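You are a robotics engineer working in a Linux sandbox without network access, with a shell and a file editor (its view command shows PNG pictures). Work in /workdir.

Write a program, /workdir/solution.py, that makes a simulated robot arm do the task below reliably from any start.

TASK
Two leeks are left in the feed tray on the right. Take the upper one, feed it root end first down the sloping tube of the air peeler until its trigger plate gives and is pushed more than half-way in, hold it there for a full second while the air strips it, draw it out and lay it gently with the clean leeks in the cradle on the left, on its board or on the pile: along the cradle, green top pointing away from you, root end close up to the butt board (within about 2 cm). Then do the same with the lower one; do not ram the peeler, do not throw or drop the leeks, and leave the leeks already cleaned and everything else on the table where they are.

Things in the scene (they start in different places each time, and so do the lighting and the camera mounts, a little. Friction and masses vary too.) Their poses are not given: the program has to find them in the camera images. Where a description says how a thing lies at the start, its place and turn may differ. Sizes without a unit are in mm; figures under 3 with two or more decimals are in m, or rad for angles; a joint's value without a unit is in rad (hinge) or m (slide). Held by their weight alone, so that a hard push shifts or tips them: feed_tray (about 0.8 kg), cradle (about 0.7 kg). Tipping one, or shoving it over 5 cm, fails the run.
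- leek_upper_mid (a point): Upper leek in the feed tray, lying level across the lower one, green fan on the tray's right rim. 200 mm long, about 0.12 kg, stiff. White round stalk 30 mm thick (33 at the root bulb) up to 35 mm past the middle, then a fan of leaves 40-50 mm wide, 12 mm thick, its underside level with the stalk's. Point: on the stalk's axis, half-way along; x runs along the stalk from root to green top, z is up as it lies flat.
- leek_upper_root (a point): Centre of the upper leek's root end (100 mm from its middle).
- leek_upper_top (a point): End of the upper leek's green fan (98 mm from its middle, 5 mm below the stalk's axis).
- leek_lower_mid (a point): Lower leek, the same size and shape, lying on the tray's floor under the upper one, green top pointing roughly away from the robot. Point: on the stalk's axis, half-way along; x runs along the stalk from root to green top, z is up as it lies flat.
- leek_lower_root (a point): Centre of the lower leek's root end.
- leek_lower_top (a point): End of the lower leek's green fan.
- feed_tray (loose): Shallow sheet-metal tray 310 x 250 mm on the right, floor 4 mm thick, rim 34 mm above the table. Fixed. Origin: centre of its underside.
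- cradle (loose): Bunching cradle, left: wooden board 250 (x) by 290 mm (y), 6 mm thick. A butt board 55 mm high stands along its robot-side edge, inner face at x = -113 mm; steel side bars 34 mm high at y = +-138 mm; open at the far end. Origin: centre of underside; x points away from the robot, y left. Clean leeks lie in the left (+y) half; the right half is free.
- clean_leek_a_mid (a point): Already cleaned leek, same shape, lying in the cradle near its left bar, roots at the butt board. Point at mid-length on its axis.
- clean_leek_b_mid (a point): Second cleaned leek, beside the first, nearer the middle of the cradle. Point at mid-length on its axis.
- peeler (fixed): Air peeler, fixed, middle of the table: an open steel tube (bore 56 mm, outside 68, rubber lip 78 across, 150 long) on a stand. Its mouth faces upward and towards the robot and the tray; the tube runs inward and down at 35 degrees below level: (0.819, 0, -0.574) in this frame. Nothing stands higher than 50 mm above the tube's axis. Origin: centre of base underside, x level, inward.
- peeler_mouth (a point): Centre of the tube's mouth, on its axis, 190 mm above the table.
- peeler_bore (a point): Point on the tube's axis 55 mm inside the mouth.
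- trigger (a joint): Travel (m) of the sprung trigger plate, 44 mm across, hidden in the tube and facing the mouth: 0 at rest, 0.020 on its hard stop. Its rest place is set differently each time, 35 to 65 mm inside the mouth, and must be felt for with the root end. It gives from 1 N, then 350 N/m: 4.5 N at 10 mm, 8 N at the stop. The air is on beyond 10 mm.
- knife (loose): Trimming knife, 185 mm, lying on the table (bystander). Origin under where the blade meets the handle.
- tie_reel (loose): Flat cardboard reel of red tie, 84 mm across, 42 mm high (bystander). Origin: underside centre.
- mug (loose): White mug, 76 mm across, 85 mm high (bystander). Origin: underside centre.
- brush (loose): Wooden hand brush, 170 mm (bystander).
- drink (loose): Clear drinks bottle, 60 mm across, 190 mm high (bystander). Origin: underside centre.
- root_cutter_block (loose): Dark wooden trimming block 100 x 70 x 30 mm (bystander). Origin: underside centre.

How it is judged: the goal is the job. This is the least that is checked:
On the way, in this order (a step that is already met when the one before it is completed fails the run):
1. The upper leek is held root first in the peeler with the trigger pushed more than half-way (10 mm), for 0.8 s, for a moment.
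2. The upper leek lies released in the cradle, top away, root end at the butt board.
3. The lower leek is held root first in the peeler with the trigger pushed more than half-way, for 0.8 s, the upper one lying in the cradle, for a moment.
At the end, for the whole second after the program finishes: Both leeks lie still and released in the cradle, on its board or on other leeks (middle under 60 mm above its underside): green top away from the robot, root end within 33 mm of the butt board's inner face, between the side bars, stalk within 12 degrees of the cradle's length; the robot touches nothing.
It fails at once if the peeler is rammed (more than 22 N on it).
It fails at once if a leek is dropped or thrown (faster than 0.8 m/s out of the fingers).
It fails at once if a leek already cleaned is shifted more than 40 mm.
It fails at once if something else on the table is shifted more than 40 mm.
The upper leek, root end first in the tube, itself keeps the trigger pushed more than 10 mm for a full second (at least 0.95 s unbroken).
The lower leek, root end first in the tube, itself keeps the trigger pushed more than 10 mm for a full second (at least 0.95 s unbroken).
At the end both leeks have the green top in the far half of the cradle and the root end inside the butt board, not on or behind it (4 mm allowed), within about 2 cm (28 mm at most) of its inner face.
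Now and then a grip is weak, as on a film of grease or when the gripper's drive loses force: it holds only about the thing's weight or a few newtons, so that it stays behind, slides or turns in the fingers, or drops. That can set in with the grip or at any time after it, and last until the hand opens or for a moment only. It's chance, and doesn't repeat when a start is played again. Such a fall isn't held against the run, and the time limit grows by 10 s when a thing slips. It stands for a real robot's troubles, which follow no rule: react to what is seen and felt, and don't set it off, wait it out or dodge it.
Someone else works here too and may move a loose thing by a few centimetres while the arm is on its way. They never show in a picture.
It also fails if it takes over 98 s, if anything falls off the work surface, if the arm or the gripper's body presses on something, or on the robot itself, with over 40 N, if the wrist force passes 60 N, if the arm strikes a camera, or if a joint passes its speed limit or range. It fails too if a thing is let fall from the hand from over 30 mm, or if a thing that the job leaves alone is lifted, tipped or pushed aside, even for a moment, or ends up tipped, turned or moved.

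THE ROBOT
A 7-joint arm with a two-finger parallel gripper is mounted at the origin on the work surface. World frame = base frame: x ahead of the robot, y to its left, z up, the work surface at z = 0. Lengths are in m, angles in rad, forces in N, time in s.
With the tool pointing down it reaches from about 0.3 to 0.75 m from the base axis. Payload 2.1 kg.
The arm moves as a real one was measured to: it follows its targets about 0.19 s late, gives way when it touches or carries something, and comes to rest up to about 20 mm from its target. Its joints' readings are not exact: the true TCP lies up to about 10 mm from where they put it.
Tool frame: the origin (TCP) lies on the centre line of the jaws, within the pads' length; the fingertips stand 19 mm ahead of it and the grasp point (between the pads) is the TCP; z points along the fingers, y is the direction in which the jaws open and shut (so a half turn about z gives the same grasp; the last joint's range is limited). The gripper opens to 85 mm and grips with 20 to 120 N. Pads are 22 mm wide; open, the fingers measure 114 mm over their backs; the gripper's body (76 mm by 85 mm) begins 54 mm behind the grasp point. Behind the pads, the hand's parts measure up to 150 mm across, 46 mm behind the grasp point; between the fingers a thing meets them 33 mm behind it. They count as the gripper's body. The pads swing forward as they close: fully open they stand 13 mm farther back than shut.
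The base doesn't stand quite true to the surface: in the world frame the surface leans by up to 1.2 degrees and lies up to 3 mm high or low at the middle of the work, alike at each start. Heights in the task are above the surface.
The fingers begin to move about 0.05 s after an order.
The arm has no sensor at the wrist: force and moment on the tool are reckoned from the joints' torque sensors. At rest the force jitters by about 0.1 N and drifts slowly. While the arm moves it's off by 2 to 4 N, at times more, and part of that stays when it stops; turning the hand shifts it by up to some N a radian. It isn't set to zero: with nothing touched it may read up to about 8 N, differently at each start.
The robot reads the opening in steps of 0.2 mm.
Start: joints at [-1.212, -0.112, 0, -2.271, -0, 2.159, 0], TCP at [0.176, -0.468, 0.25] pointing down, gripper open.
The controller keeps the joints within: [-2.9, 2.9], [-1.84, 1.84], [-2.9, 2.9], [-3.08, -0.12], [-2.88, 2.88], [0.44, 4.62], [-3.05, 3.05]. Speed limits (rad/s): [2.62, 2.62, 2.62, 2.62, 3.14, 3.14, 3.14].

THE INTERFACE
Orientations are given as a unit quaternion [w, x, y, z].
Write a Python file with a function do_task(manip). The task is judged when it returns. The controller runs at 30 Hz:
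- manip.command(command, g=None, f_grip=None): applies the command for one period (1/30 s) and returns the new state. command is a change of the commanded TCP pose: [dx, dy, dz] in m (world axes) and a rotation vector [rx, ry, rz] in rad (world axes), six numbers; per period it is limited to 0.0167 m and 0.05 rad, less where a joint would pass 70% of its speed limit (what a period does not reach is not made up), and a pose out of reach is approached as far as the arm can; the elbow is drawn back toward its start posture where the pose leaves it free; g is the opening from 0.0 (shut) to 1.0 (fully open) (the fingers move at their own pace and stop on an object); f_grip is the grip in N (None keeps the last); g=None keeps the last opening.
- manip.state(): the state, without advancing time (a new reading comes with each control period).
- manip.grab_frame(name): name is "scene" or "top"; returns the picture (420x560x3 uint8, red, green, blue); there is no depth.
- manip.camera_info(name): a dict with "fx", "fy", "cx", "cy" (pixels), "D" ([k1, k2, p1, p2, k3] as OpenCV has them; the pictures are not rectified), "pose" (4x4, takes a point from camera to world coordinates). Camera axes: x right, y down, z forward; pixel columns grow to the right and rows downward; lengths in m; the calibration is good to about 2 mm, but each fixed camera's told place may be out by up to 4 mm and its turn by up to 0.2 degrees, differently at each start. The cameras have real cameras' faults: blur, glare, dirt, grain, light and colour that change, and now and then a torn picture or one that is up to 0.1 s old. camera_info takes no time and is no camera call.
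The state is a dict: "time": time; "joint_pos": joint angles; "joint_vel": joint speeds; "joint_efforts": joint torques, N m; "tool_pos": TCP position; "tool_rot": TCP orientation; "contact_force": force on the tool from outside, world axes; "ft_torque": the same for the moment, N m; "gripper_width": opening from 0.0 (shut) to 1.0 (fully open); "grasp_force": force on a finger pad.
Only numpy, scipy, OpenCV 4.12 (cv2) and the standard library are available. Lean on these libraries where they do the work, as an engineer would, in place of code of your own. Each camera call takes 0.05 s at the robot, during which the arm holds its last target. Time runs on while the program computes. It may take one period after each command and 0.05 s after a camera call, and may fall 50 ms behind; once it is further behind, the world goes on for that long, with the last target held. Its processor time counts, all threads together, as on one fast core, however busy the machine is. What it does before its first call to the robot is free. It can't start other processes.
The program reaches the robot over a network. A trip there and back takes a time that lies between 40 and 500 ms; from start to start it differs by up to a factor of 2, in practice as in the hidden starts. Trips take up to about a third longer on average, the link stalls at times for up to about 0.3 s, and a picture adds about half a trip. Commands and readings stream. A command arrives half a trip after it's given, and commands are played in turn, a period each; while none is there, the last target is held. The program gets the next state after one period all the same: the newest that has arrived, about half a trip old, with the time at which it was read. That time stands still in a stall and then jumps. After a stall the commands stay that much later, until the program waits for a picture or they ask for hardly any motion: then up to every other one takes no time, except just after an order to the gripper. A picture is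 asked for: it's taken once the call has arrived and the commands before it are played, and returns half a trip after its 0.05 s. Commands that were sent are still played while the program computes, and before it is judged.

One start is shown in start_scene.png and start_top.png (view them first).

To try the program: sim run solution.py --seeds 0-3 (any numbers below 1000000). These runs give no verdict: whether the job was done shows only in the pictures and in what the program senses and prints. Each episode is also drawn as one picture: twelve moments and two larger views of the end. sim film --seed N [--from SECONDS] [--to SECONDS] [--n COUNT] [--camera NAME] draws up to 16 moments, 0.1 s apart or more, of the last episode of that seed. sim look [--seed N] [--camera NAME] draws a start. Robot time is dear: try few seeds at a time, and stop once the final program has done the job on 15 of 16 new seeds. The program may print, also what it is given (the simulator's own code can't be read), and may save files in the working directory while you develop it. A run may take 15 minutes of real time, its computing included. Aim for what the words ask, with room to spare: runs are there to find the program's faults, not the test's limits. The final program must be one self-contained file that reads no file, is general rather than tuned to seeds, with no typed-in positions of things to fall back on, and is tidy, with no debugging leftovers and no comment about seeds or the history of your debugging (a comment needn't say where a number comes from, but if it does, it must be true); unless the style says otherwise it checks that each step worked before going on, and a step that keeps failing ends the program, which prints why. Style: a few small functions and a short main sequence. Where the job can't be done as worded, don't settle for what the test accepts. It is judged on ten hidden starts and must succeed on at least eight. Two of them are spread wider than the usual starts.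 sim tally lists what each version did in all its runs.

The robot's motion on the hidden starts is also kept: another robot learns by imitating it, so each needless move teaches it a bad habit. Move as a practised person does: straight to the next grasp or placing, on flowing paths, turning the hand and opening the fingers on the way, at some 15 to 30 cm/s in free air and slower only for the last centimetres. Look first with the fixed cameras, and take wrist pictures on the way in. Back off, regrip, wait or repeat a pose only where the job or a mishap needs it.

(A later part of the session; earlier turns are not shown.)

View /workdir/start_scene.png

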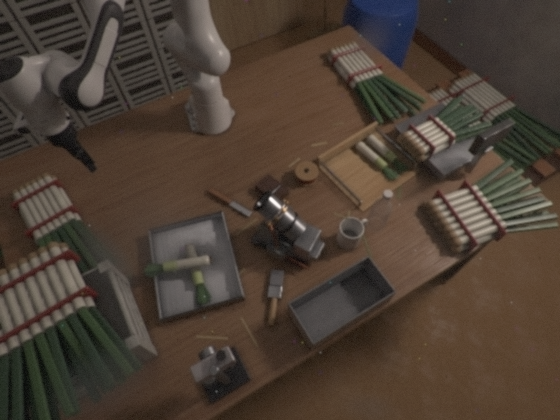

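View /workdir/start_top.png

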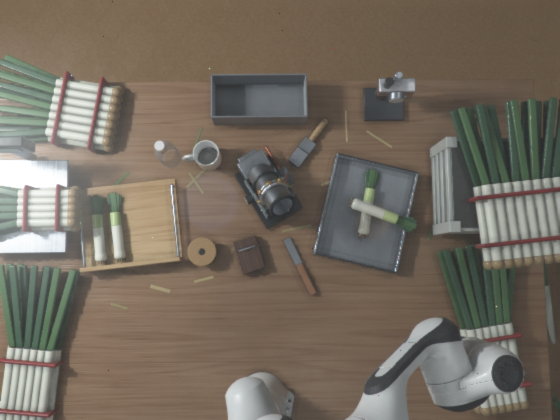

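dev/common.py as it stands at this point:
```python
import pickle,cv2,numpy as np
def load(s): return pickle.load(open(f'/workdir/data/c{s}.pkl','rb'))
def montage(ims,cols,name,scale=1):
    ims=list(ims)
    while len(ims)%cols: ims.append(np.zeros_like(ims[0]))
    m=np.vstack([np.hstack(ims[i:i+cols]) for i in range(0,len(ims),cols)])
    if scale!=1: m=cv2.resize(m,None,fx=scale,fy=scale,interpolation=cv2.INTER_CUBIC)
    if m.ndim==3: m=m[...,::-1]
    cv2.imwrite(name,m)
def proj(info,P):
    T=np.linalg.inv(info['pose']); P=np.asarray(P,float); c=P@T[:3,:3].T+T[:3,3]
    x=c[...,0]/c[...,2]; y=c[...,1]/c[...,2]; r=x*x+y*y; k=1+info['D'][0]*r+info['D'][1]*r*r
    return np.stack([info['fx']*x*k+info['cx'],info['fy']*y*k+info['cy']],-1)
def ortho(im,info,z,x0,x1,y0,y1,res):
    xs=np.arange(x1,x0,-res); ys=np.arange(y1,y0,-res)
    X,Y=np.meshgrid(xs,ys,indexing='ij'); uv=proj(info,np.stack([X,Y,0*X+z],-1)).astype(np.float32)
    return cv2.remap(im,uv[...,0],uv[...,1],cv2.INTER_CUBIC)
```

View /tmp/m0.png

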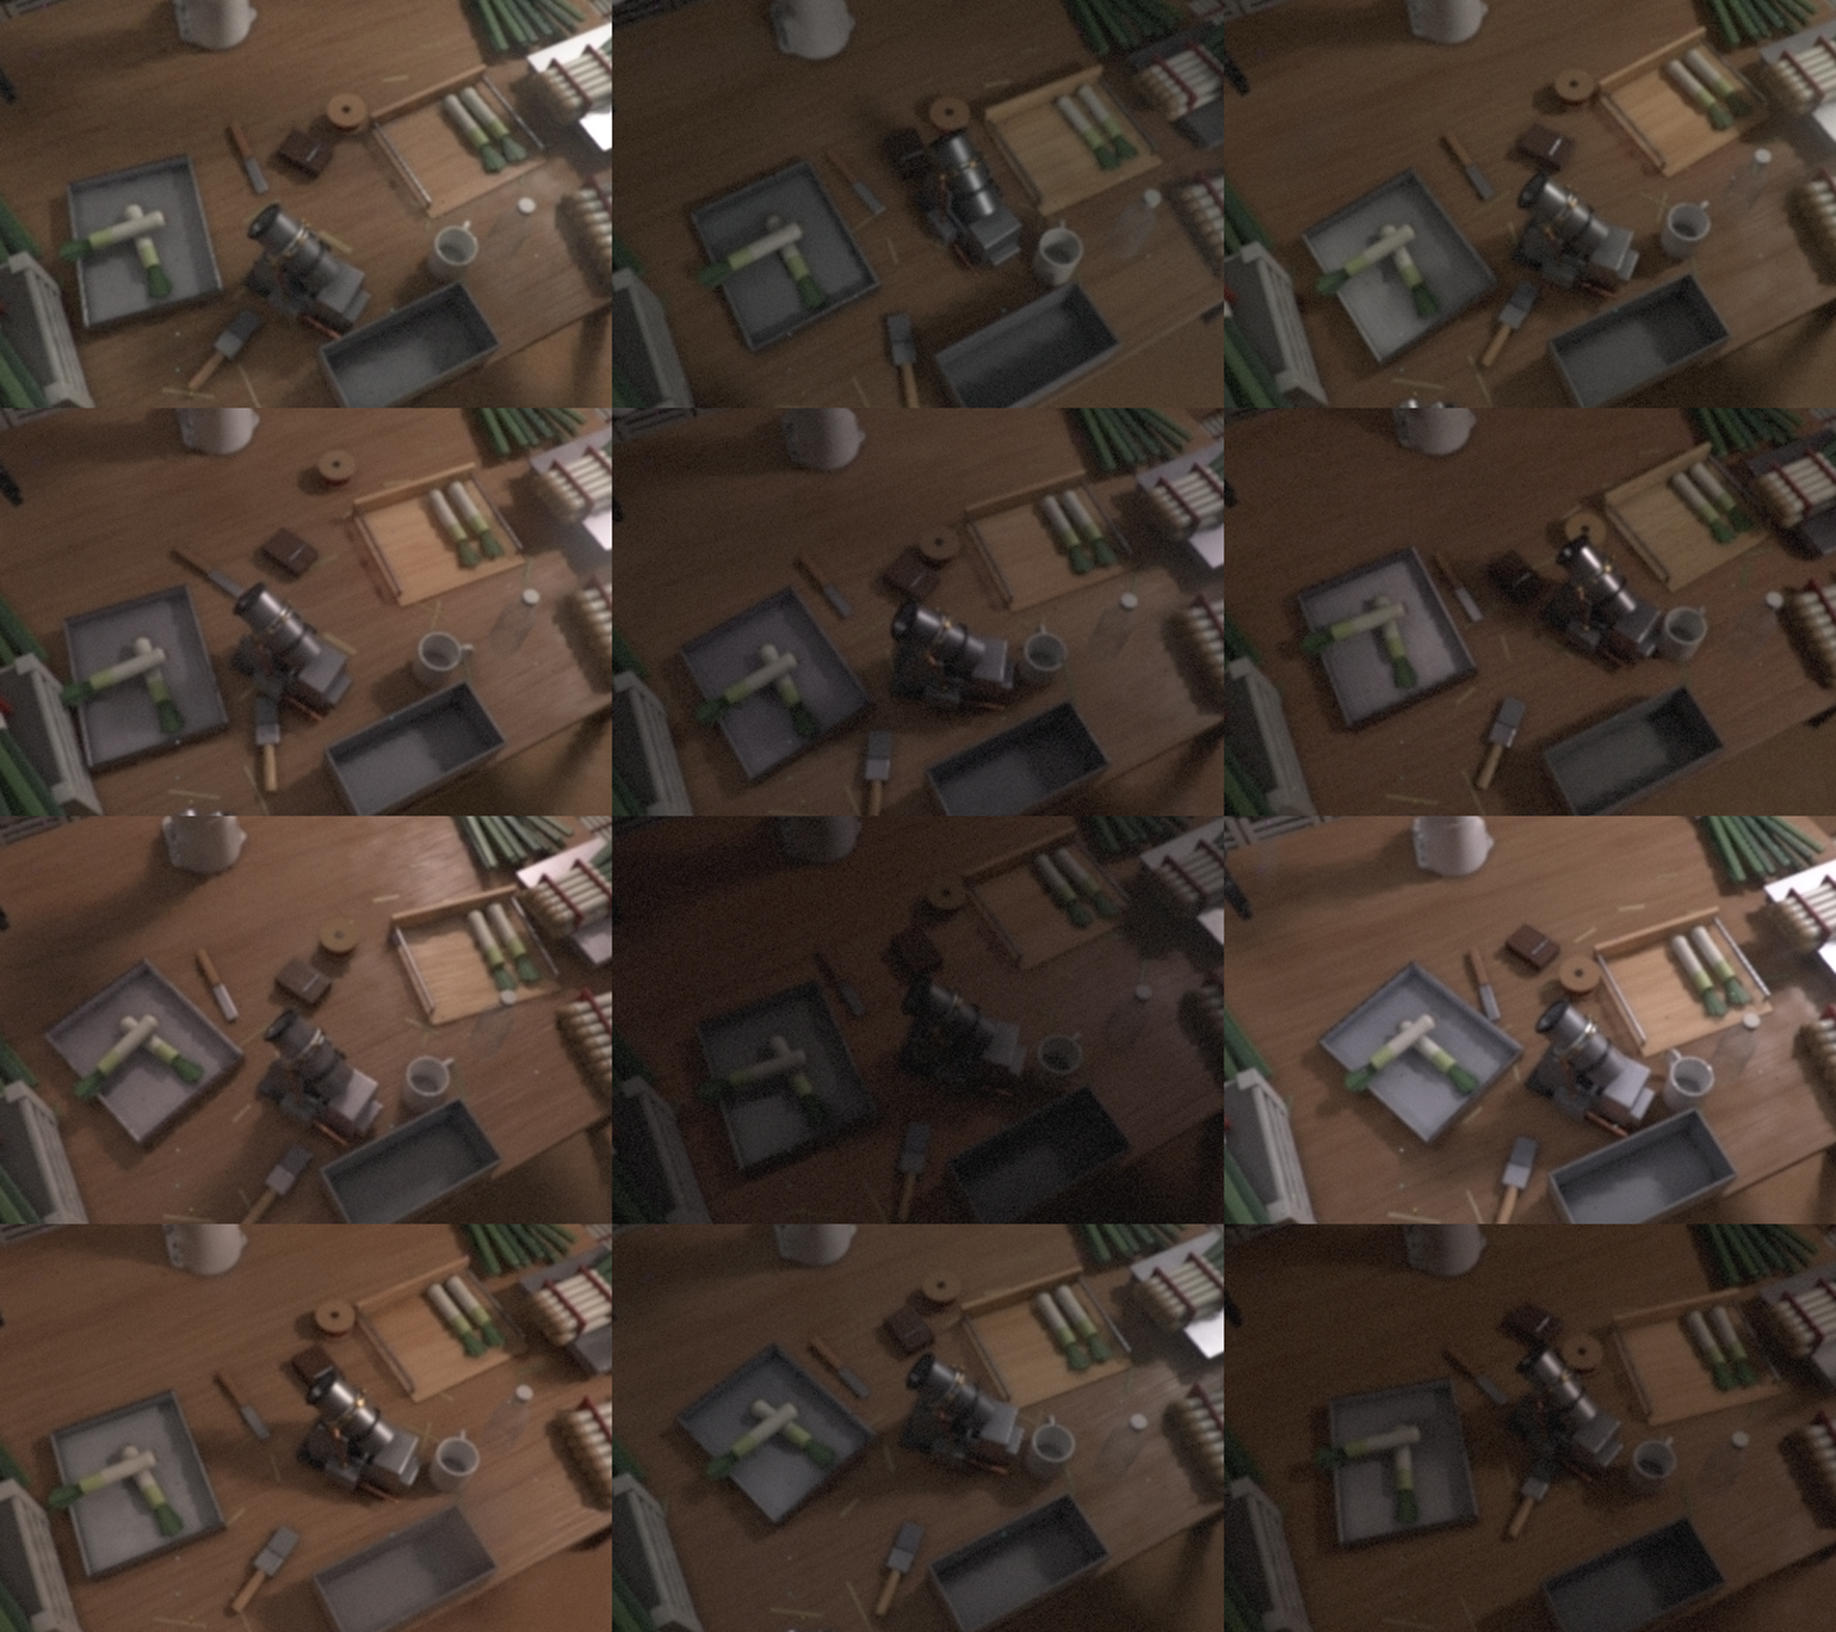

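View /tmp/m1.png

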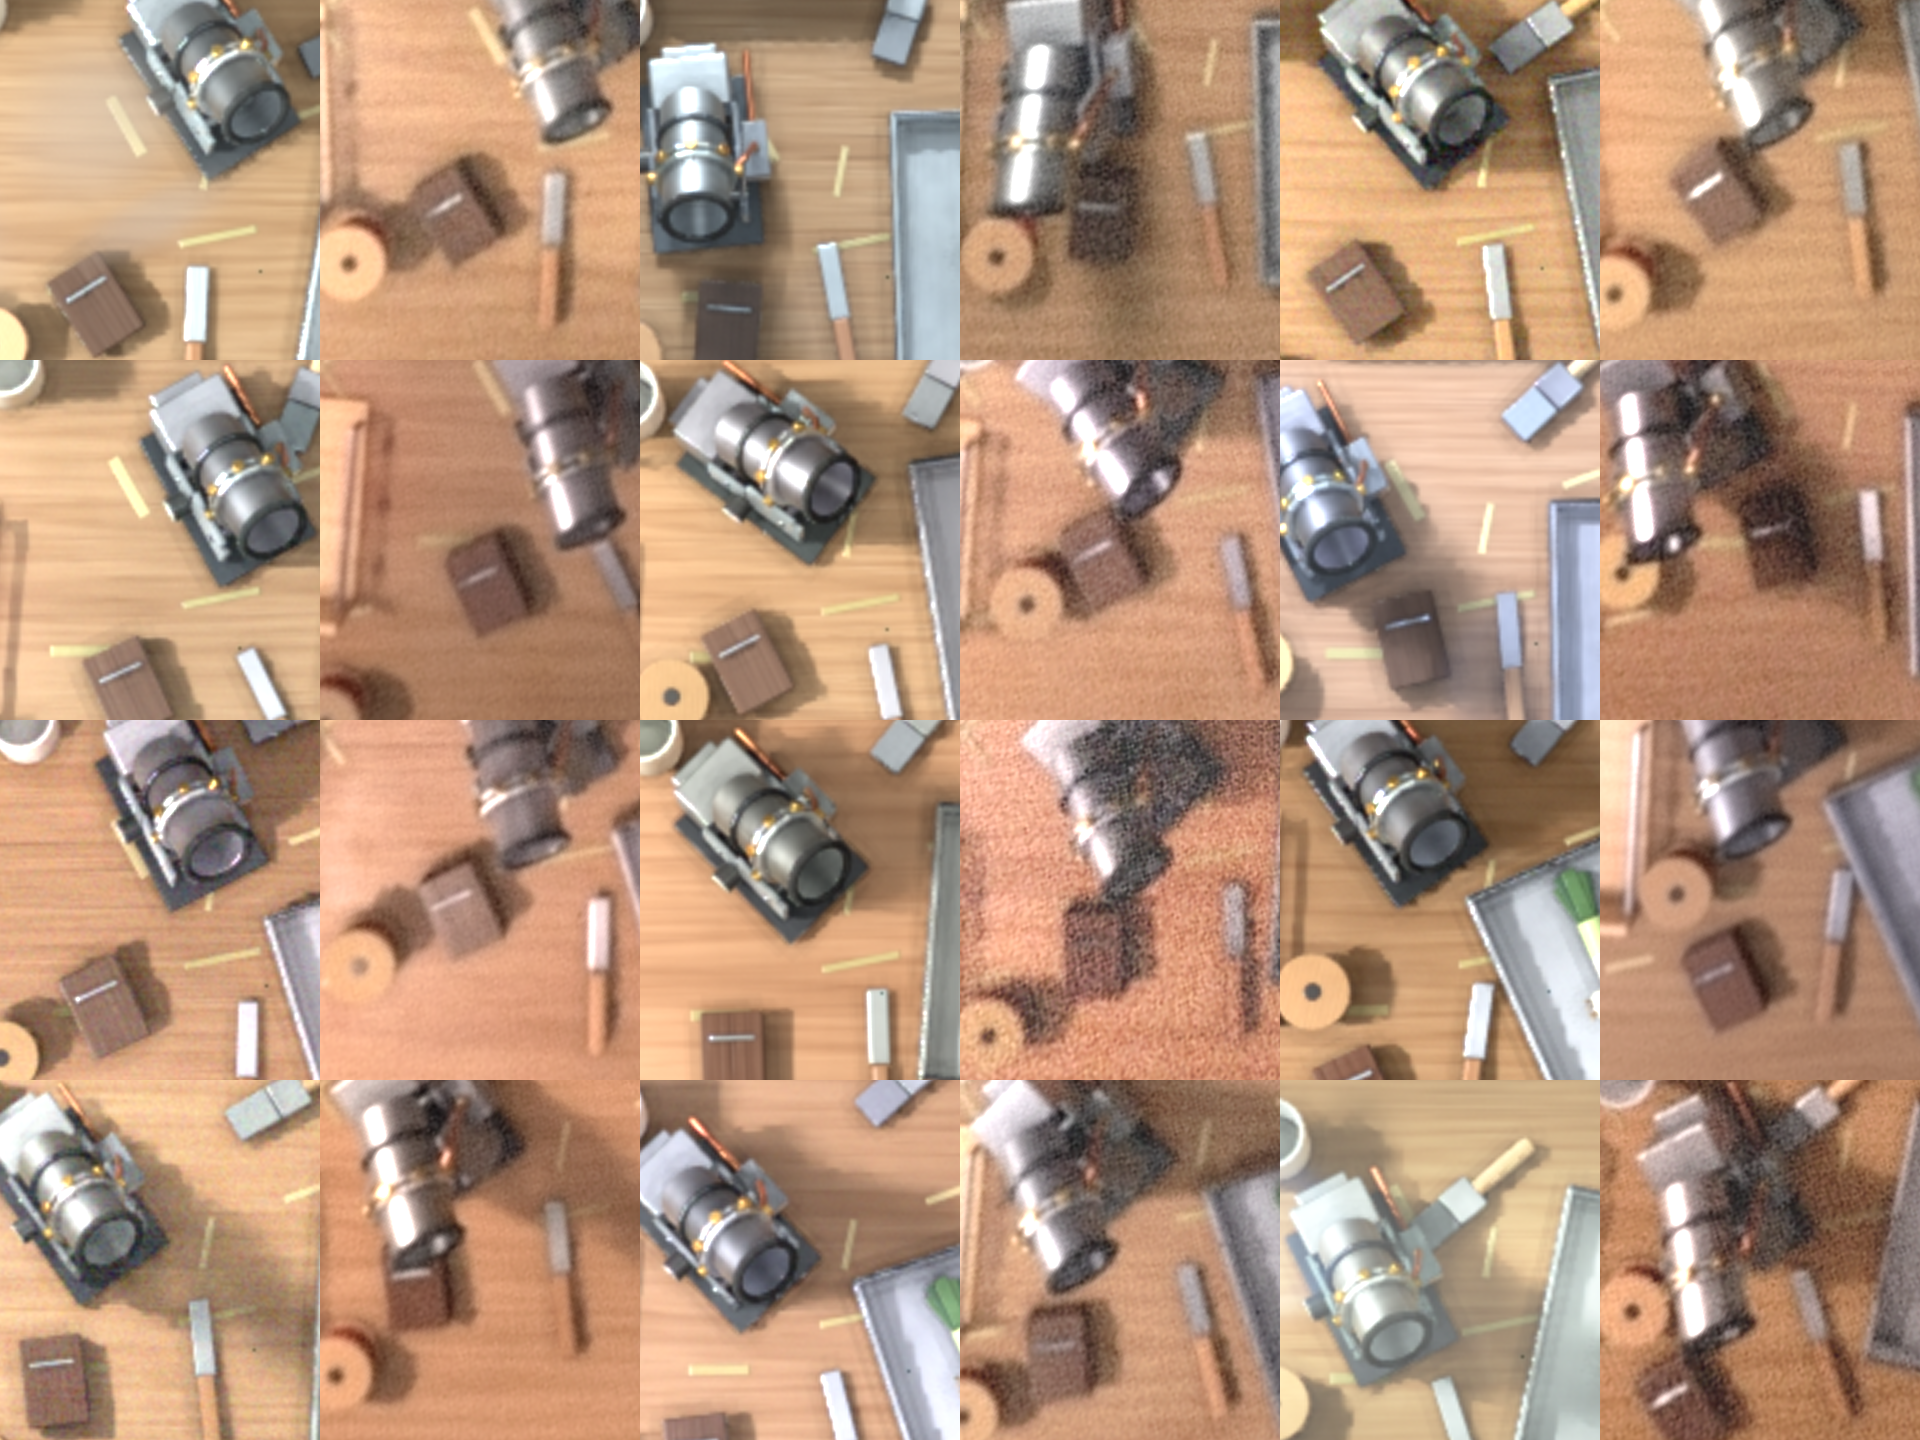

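```bash
cd /workdir/dev; python3 -c "import scipy,numpy;print(scipy.__version__,numpy.__version__)"; cat > v0.py <<'E'
from common import *
from scipy.optimize import differential_evolution as de
from scipy.ndimage import map_coordinates
import time
def feats(im,sig=0.7):
    l=np.log(cv2.GaussianBlur(im.astype(np.float32),(0,0),sig)+8); r,g,b=cv2.split(l)
    return np.stack([(r+g+b)/3,2*g-r-b,r-b])
def samp(F,uv): return map_coordinates(F,[uv[...,1],uv[...,0]],order=1,mode='nearest')
def place(P,x,y,a):
    c,s=np.cos(a)[:,None],np.sin(a)[:,None]
    return np.stack([x[:,None]+c*P[:,0]-s*P[:,1],y[:,None]+s*P[:,0]+c*P[:,1],P[:,2]+0*c],-1)
t=np.linspace(0,2*np.pi,24,endpoint=False)
up=np.array([.574,0,.819]);ax=np.array([.819,0,-.574])
def ring(r,d=0): return np.array([0,0,.19])+d*ax+r*(np.cos(t)[:,None]*up+np.sin(t)[:,None]*np.array([0,1,0]))
if __name__=='__main__':
  res={};ims=[]
  for s in range(24):
    d=load(s);info=d['info']['top'];im=(d['frames'][0][1].astype(np.float32)+d['frames'][2][1])/2;F=feats(im)
    gx,gy=np.meshgrid(np.linspace(0,.16,6),np.linspace(-.03,.03,3));body=np.stack([gx.ravel(),gy.ravel(),.19-.5*gx.ravel()],1)
    o=np.array([[x,y,0] for x in np.linspace(-.02,.18,6) for y in(-.085,.085)])
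    def f(p):
        S=lambda P,c:samp(F[c],proj(info,place(P,*p)))
        return -(np.tanh((S(ring(.022),0)-S(ring(.033),0))/.4).mean(1)+np.tanh((S(o,2).mean(1)-S(body,2).mean(1))/.4)+.5*np.tanh((S(body,0).mean(1)-S(ring(.033),0).mean(1))))
    r=de(f,[(.4,.68),(-.18,.12),(-.3,1.2)],vectorized=True,updating='deferred',popsize=150,seed=0,polish=False,tol=1e-3,strategy='rand1bin',maxiter=150)
    res[s]=r.x;print(s,r.x.round(3),round(r.fun,2))
    X,Y=np.meshgrid(np.arange(.24,-.08,-.001),np.arange(.11,-.11,-.001),indexing='ij')
    P=np.stack([X.ravel(),Y.ravel(),0*X.ravel()+.19],1)
    uv=proj(info,place(P,*r.x[:,None]))[0].reshape(*X.shape,2).astype(np.float32)
    o=cv2.remap(im,uv[...,0],uv[...,1],cv2.INTER_CUBIC);ims.append(np.clip(o/np.percentile(o,98)*255,0,255).astype(np.uint8))
  montage(ims,8,'/tmp/m0.png');pickle.dump(res,open('peel0.pkl','wb'))
E
python3 v0.py
```

View /tmp/m0.png

```text
1.16.1 2.3.5
0 [ 0.605 -0.139  0.516] -1.56
1 [0.501 0.062 0.073] -1.91
2 [ 0.6   -0.064  0.658] -1.86
3 [ 0.548 -0.154  0.62 ] -1.75
4 [ 0.59  -0.073  1.038] -1.9
5 [0.531 0.058 0.462] -1.72
6 [ 0.586 -0.1    0.432] -1.79
7 [ 0.566 -0.062  0.73 ] -1.82
8 [ 0.597 -0.037  0.564] -1.97
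9 [0.557 0.008 0.574] -1.84
10 [ 0.528 -0.007  0.699] -1.81
11 [0.459 0.002 0.431] -1.34
12 [0.483 0.046 0.898] -2.08
13 [0.564 0.032 0.508] -1.77
14 [ 0.544 -0.047  0.687] -1.88
15 [0.547 0.037 0.332] -1.99
16 [ 0.593 -0.055  0.55 ] -1.89
17 [0.512 0.008 0.429] -1.44
18 [ 0.538 -0.009  0.323] -1.89
19 [ 0.594 -0.089  0.525] -1.69
20 [ 0.549 -0.09   0.904] -1.9
21 [ 0.515 -0.023  0.807] -1.7
22 [ 0.589 -0.108  0.386] -1.82
23 [ 0.456 -0.023  0.67 ] -1.73
```

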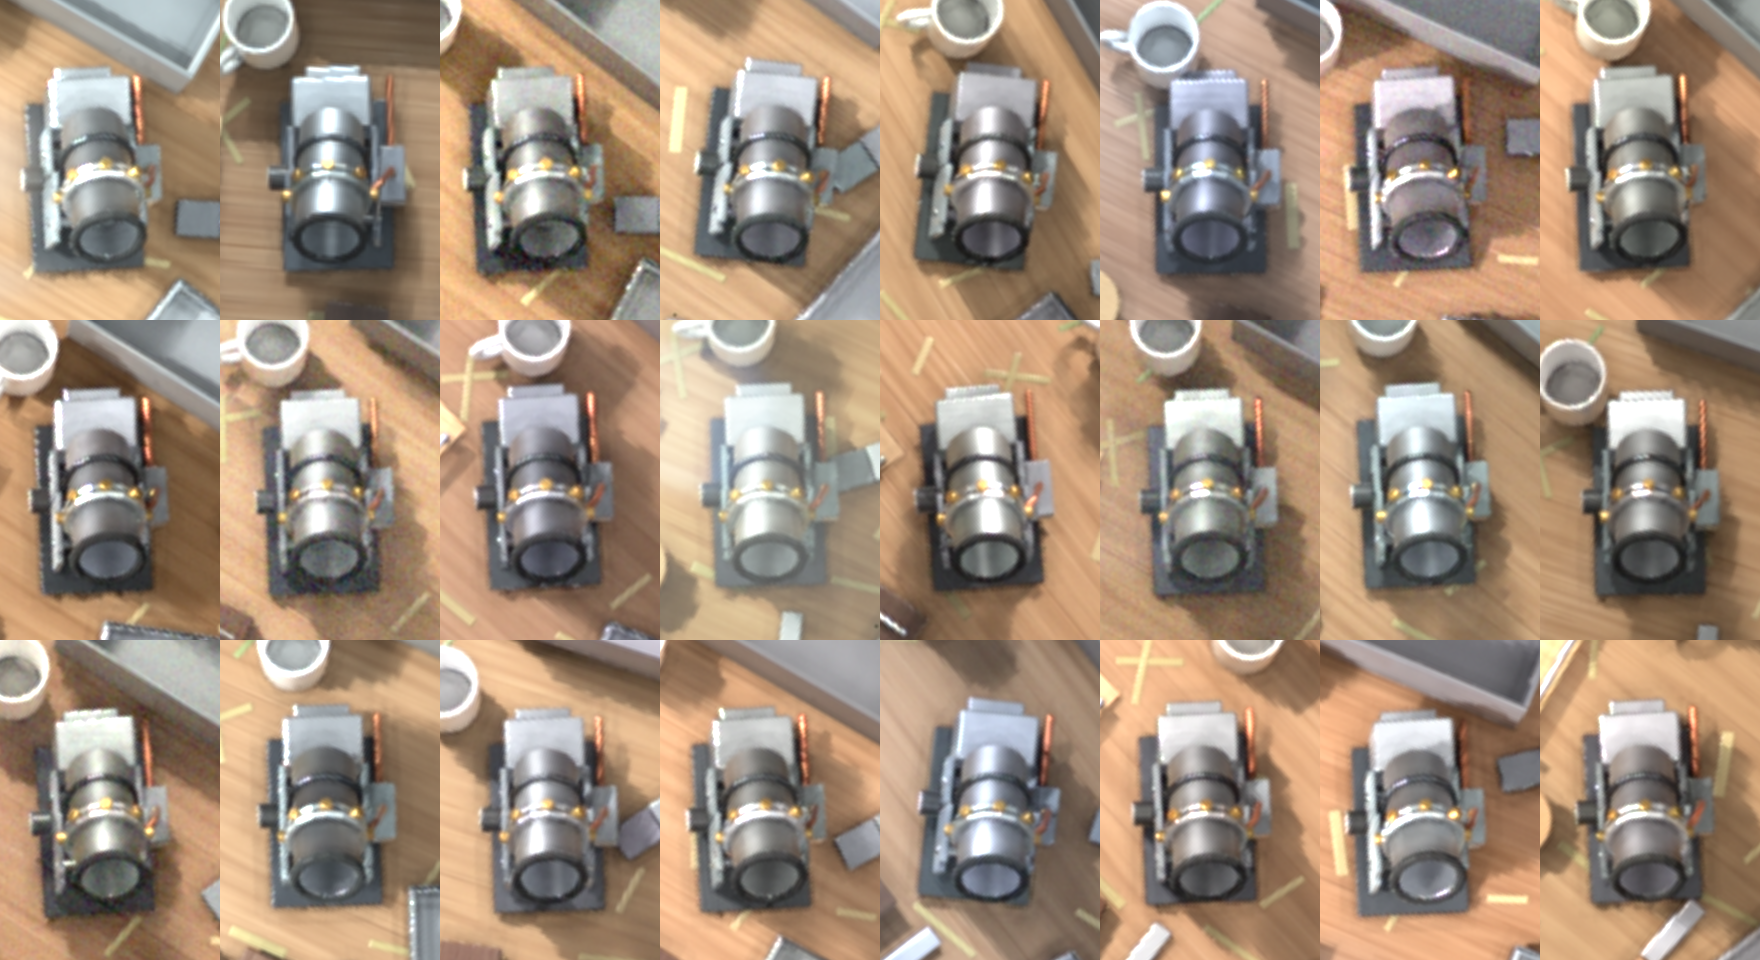

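```bash
cd /workdir/dev; cat > v1.py <<'E'
from v0 import *
import sys
def view(im,info,p,P):
    uv=proj(info,place(P.reshape(-1,3),*np.array(p)[:,None]))[0].reshape(*P.shape[:2],2).astype(np.float32)
    o=cv2.remap(im,uv[...,0],uv[...,1],cv2.INTER_CUBIC);return o/o.mean()*110
def grid(o,x0,x1,y0,y1,k=3):
    o=cv2.resize(np.clip(o,0,255).astype(np.uint8),None,fx=k,fy=k,interpolation=cv2.INTER_CUBIC)
    for x in range(-300,300,20):
        v=int((x1-x+.5)*k)
        for y in range(-300,300,20): cv2.circle(o,(int((y1-y+.5)*k),v),1,(255,0,0),-1)
        cv2.putText(o,str(x),(0,v+4),0,.4,(0,255,255))
    for y in range(-320,320,40): cv2.putText(o,str(y),(int((y1-y)*k)-8,12),0,.4,(0,255,255))
    return o
def seg(a,b,n,d,ch):
    P=np.linspace(a,b,n);d=np.array(d);return [(p+d,p-d,ch) for p in P]
def pack(L): return np.array([l[0] for l in L]),np.array([l[1] for l in L]),np.array([l[2] for l in L])
def sc(M,F,info,p):
    def S(P):
        uv=proj(info,place(P,*p)); return map_coordinates(F,[np.broadcast_to(M[2],uv.shape[:2]),uv[...,1],uv[...,0]],order=1,mode='nearest')
    return np.tanh((S(M[0])-S(M[1]))/.3).mean(1)
def leek(z):
    L=[]
    for s in(-1,1):
        L+=seg((-.09,s*.015,z),(0,s*.015,z),8,(0,-s*.005,0),0)+seg((.01,s*.015,z),(.04,s*.015,z),4,(0,-s*.005,0),1)+seg((.05,s*.02,z),(.09,s*.02,z),4,(0,-s*.006,0),1)
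    L+=seg((-.1,-.007,z),(-.1,.007,z),3,(.005,0,0),0)+seg((.098,-.007,z),(.098,.007,z),3,(-.005,0,0),1)+seg((.0,-.007,z),(.0,.007,z),3,(.012,0,0),1)+seg((.04,-.007,z),(.04,.007,z),3,(-.008,0,0),0)
    return pack(L)
L=seg((-.1,-.138,.034),(.1,-.138,.034),10,(0,0,0),2)
L=[(a+[0,s*.008,0],b,c) for a,b,c in L for s in(-1,1)]
L+=seg((.125,-.13,.006),(.125,.13,.006),12,(-.005,0,0),0)+seg((-.125,-.13,.055),(-.125,.13,.055),12,(.005,0,0),0)+seg((-.1,-.145,.006),(.1,-.145,.006),8,(0,.004,0),0)
CR=pack(L)
if __name__=='__main__':
  pe=pickle.load(open('peel0.pkl','rb'));A={k:[] for k in 'abcdef'};R={}
  def G(x0,x1,y0,y1): return [g/1000 for g in np.meshgrid(np.arange(x1,x0,-1),np.arange(y1,y0,-1),indexing='ij')]
  for s in range(24):
    d=load(s);info=d['info']['top'];im=(d['frames'][0][1].astype(np.float32)+d['frames'][2][1])/2;F=feats(im)
    X,Y=G(-80,240,-110,110)
    A['a'].append(view(im,info,pe[s],np.dstack([X,Y,0*X+.01])))
    A['b'].append(view(im,info,pe[s],np.array([0,0,.19])+.04*up+X[...,None]*ax+Y[...,None]*np.array([0,1,0])))
    kw=dict(vectorized=True,updating='deferred',popsize=100,seed=0,polish=False,tol=1e-3,strategy='rand1bin',maxiter=150)
    M=leek(.05);r=de(lambda p:-sc(M,F,info,p),[(.35,.65),(-.55,-.25),(-2.2,-.9)],**kw)
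    A['c'].append(view(im,info,r.x,np.dstack([X-.08,Y,0*X+.05])))
    A['d'].append(view(d['frames'][1][1].astype(np.float32),d['info']['scene'],r.x,np.dstack([X-.08,Y,0*X+.05])))
    c=de(lambda p:-sc(CR,F,info,p),[(.35,.65),(.25,.5),(-.4,.4)],**kw)
    X,Y=G(-160,160,-170,170)
    A['e'].append(view(im,info,c.x,np.dstack([X,Y,0*X+.034])))
    R[s]=(r.x,c.x)
    print(s,r.x.round(3),round(r.fun,2),c.x.round(3),round(c.fun,2))
  pickle.dump(R,open('r1.pkl','wb'))
  montage([grid(np.mean(A[k],0),-80,240,-110,110) for k in 'ab'],2,'/tmp/m0.png')
  montage([np.hstack([grid(np.mean(A[k],0)[:,50:170],-160,160,-60,60) for k in 'cd']+[grid(np.median(A['e'],0),-160,160,-170,170)])],1,'/tmp/m1.png')
  montage([np.clip(a,0,255).astype(np.uint8) for a in A['e']],6,'/tmp/m2.png',.9)
E
python3 v1.py
```

View /tmp/m0.png

View /tmp/m1.png

View /tmp/m2.png

```text
0 [ 0.444 -0.387 -1.62 ] -0.72 [0.531 0.331 0.032] -0.65
1 [ 0.477 -0.328 -1.544] -0.81 [ 0.528  0.354 -0.043] -0.68
2 [ 0.53  -0.37  -1.401] -0.83 [0.459 0.367 0.128] -0.86
3 [ 0.513 -0.423 -1.59 ] -0.84 [ 0.488  0.294 -0.082] -0.77
4 [ 0.522 -0.361 -1.422] -0.83 [ 0.466  0.322 -0.074] -0.68
5 [ 0.429 -0.343 -1.642] -0.85 [0.475 0.39  0.089] -0.73
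6 [ 0.437 -0.375 -1.12 ] -0.79 [ 0.54   0.372 -0.183] -0.8
7 [ 0.499 -0.363 -1.691] -0.82 [ 0.403  0.348 -0.003] -0.76
8 [ 0.469 -0.306 -1.23 ] -0.79 [ 0.542  0.289 -0.06 ] -0.85
9 [ 0.478 -0.396 -1.589] -0.78 [0.447 0.36  0.022] -0.72
10 [ 0.442 -0.316 -1.313] -0.84 [ 0.483  0.318 -0.093] -0.78
11 [ 0.429 -0.324 -1.729] -0.67 [ 0.494  0.363 -0.158] -0.52
12 [ 0.541 -0.317 -1.535] -0.81 [ 0.374  0.357 -0.045] -0.66
13 [ 0.518 -0.323 -1.483] -0.78 [ 0.511  0.353 -0.047] -0.76
14 [ 0.38  -0.391 -1.418] -0.87 [ 0.518  0.378 -0.199] -0.78
15 [ 0.422 -0.306 -1.424] -0.81 [0.391 0.362 0.115] -0.72
16 [ 0.416 -0.365 -1.309] -0.83 [0.522 0.304 0.14 ] -0.77
17 [ 0.493 -0.305 -1.053] -0.82 [ 0.459  0.352 -0.203] -0.75
18 [ 0.405 -0.343 -1.591] -0.82 [ 0.423  0.307 -0.194] -0.75
19 [ 0.404 -0.316 -1.557] -0.77 [0.559 0.366 0.021] -0.75
20 [ 0.407 -0.38  -1.671] -0.74 [ 0.369  0.312 -0.194] -0.72
21 [ 0.432 -0.33  -1.971] -0.85 [0.47  0.337 0.041] -0.76
22 [ 0.423 -0.415 -1.58 ] -0.74 [0.427 0.341 0.135] -0.77
23 [ 0.46  -0.328 -1.696] -0.73 [0.58  0.343 0.137] -0.75
```

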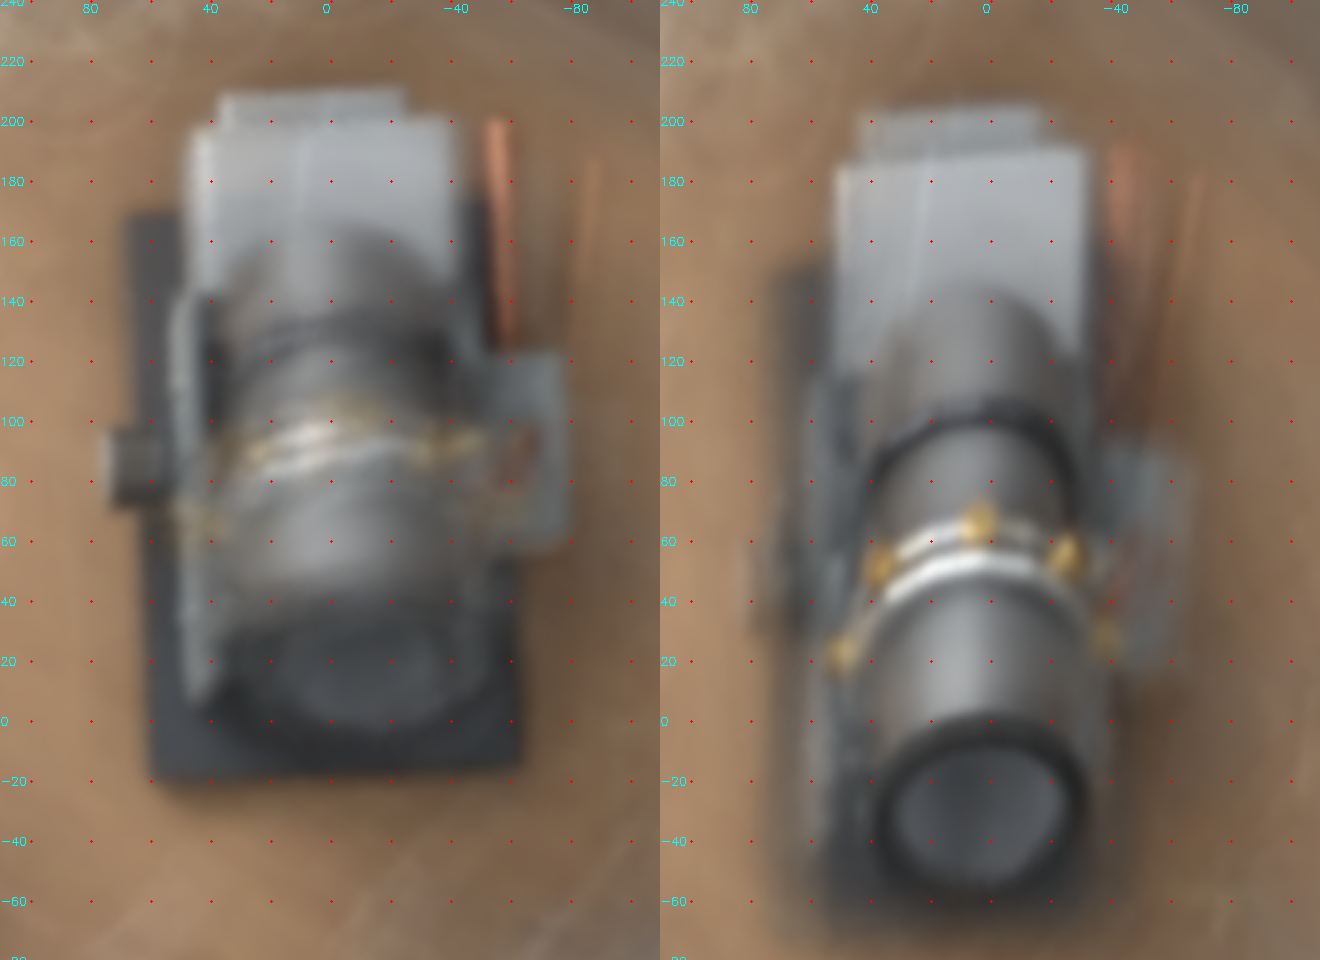

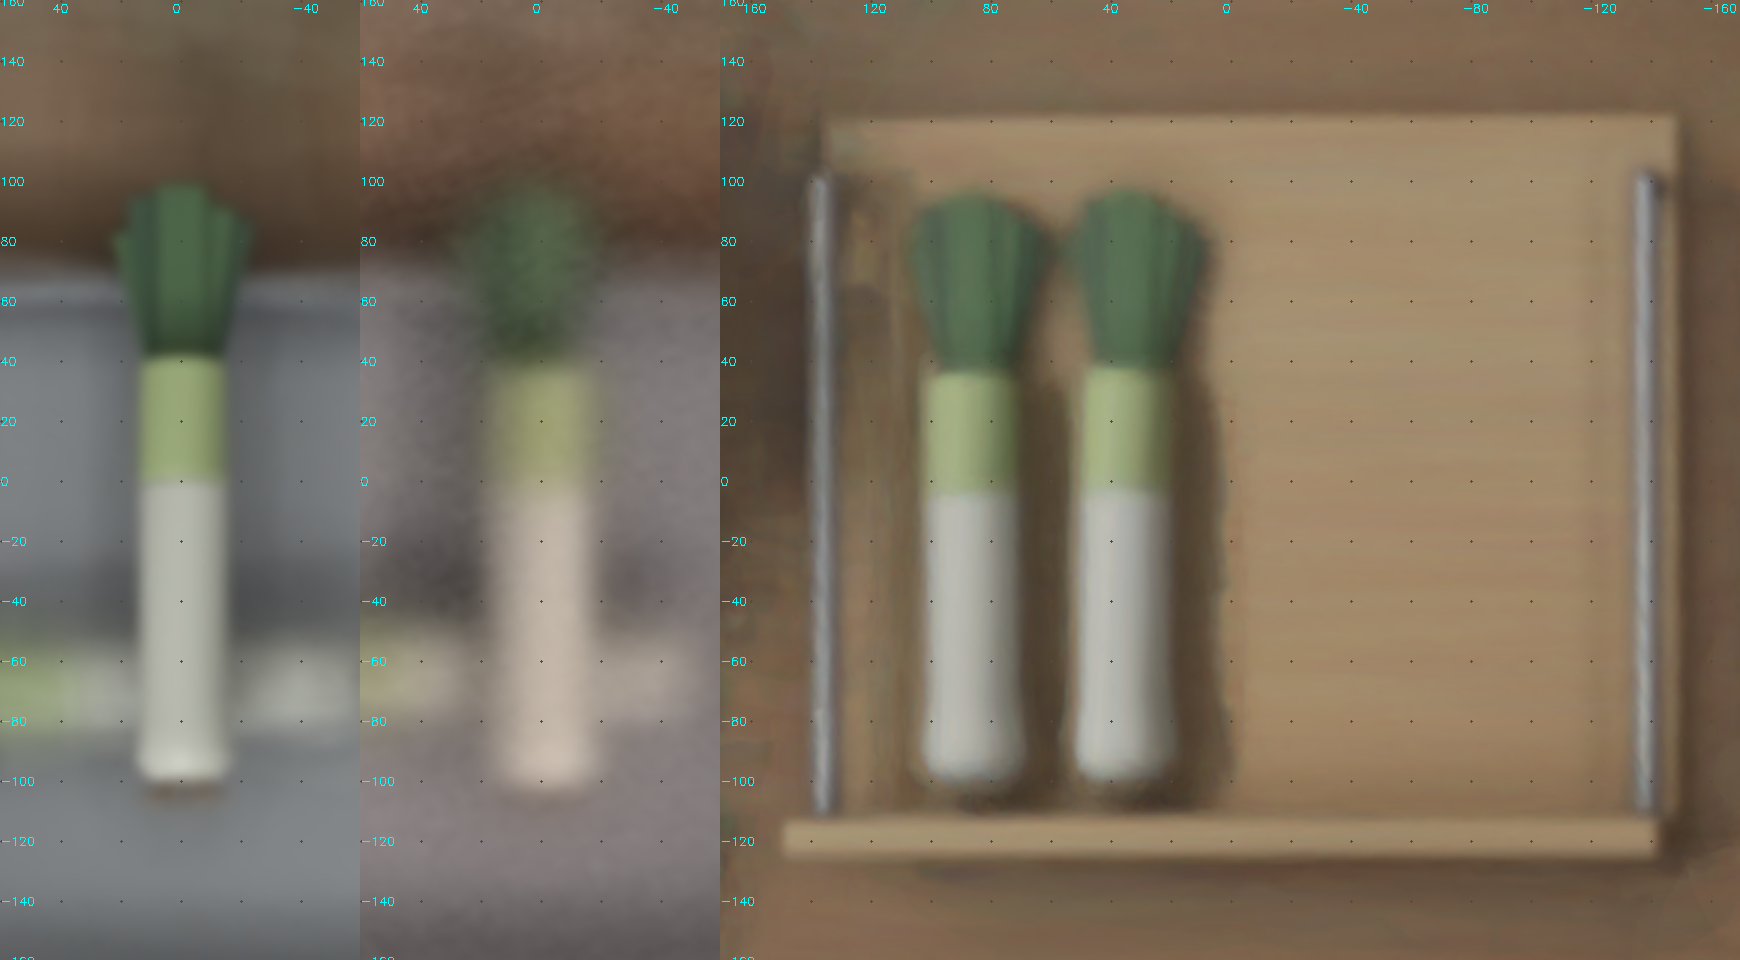

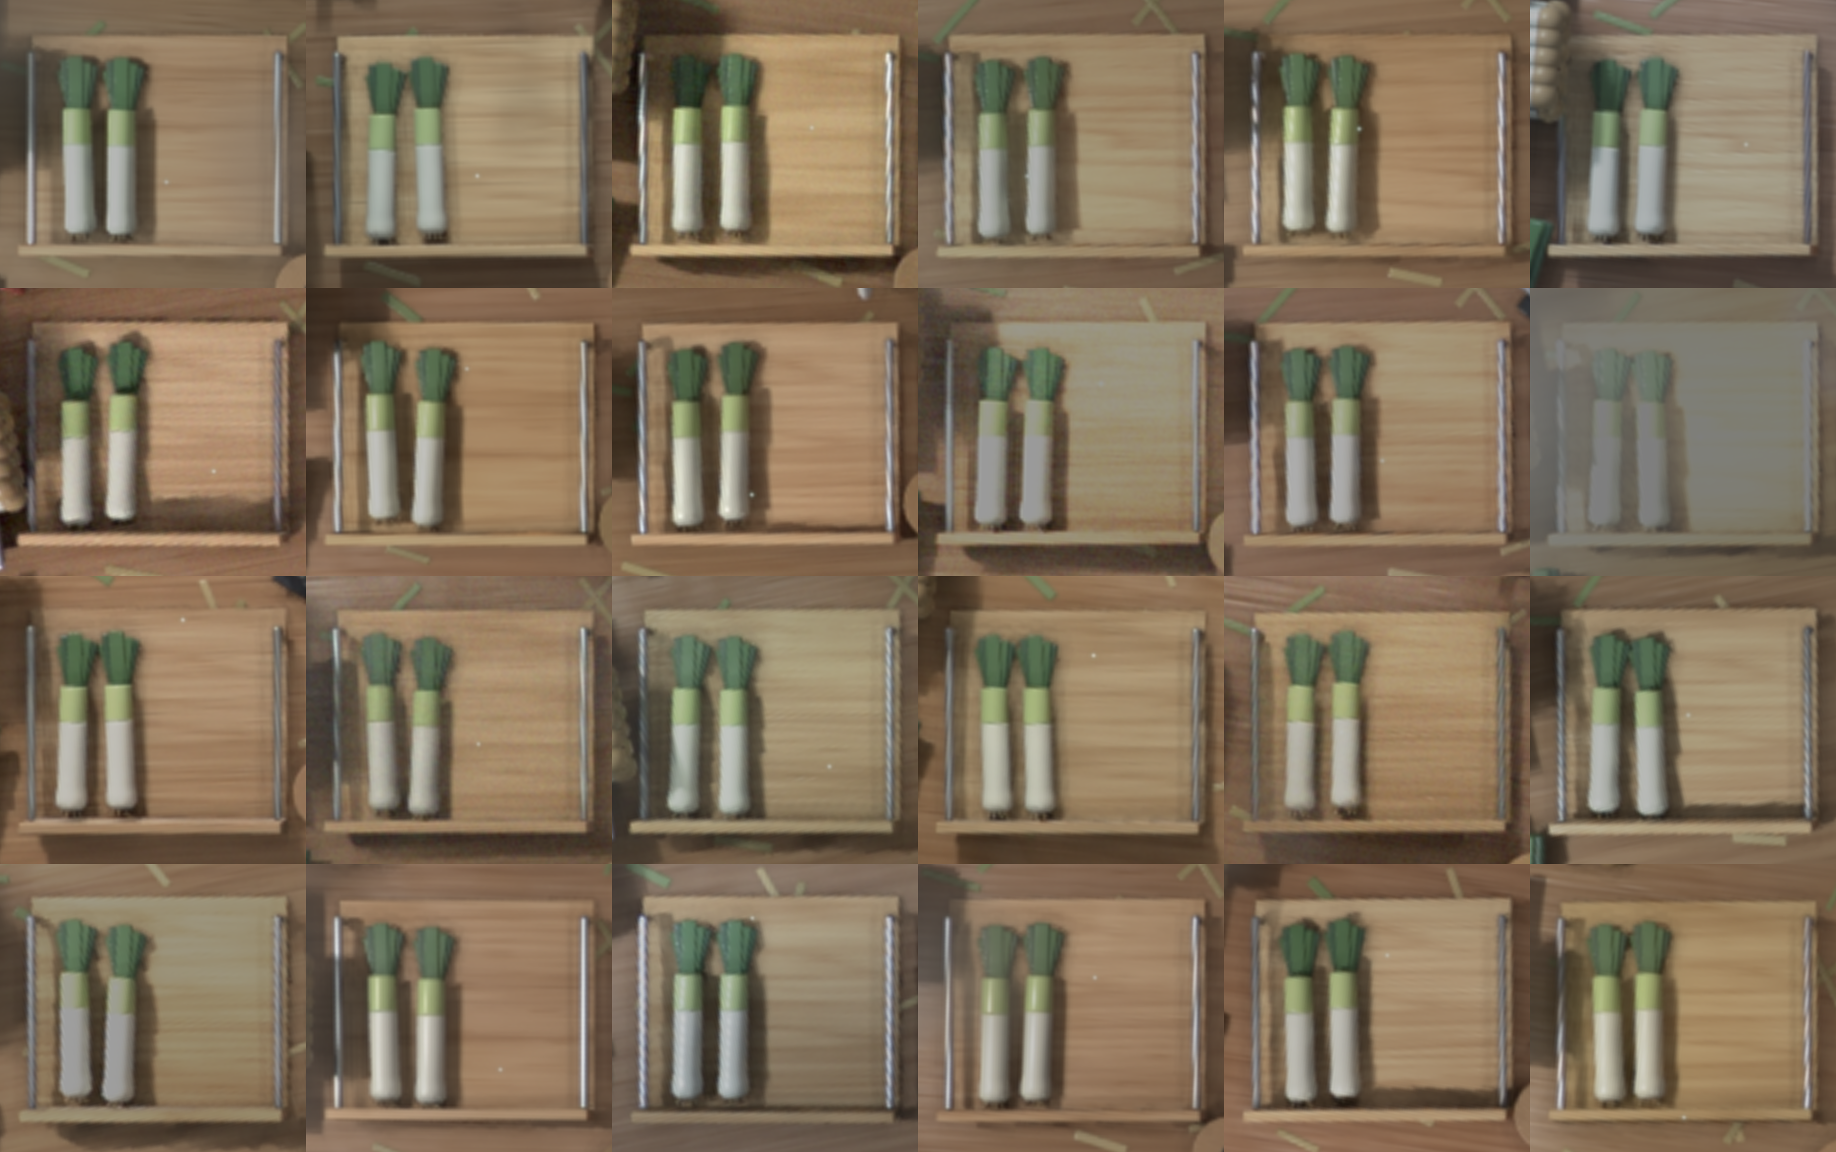

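```bash
cd /workdir/dev; cat > lean.py <<'E'
from common import *
O={'top':[],'scene':[]}
for s in range(24):
    d=load(s)
    for k,n in enumerate(('top','scene')):
        im=(d['frames'][k][1].astype(np.float32)+d['frames'][k+2][1])/2
        o=np.log(np.maximum(ortho(im,d['info'][n],0,0.05,0.9,-0.6,0.6,0.001)[...,1],0)+8); O[n].append(o-cv2.GaussianBlur(o,(0,0),12))
T,S=[np.median(O[n],0).astype(np.float32) for n in O]
T=cv2.GaussianBlur(T,(0,0),2)
v=np.vstack([np.clip(128+500*a,0,255).astype(np.uint8) for a in (T,S)]);cv2.imwrite('/tmp/m0.png',v)
np.save('/tmp/TS.npy',[T,S])
E
python3 lean.py
```

View /tmp/m0.png

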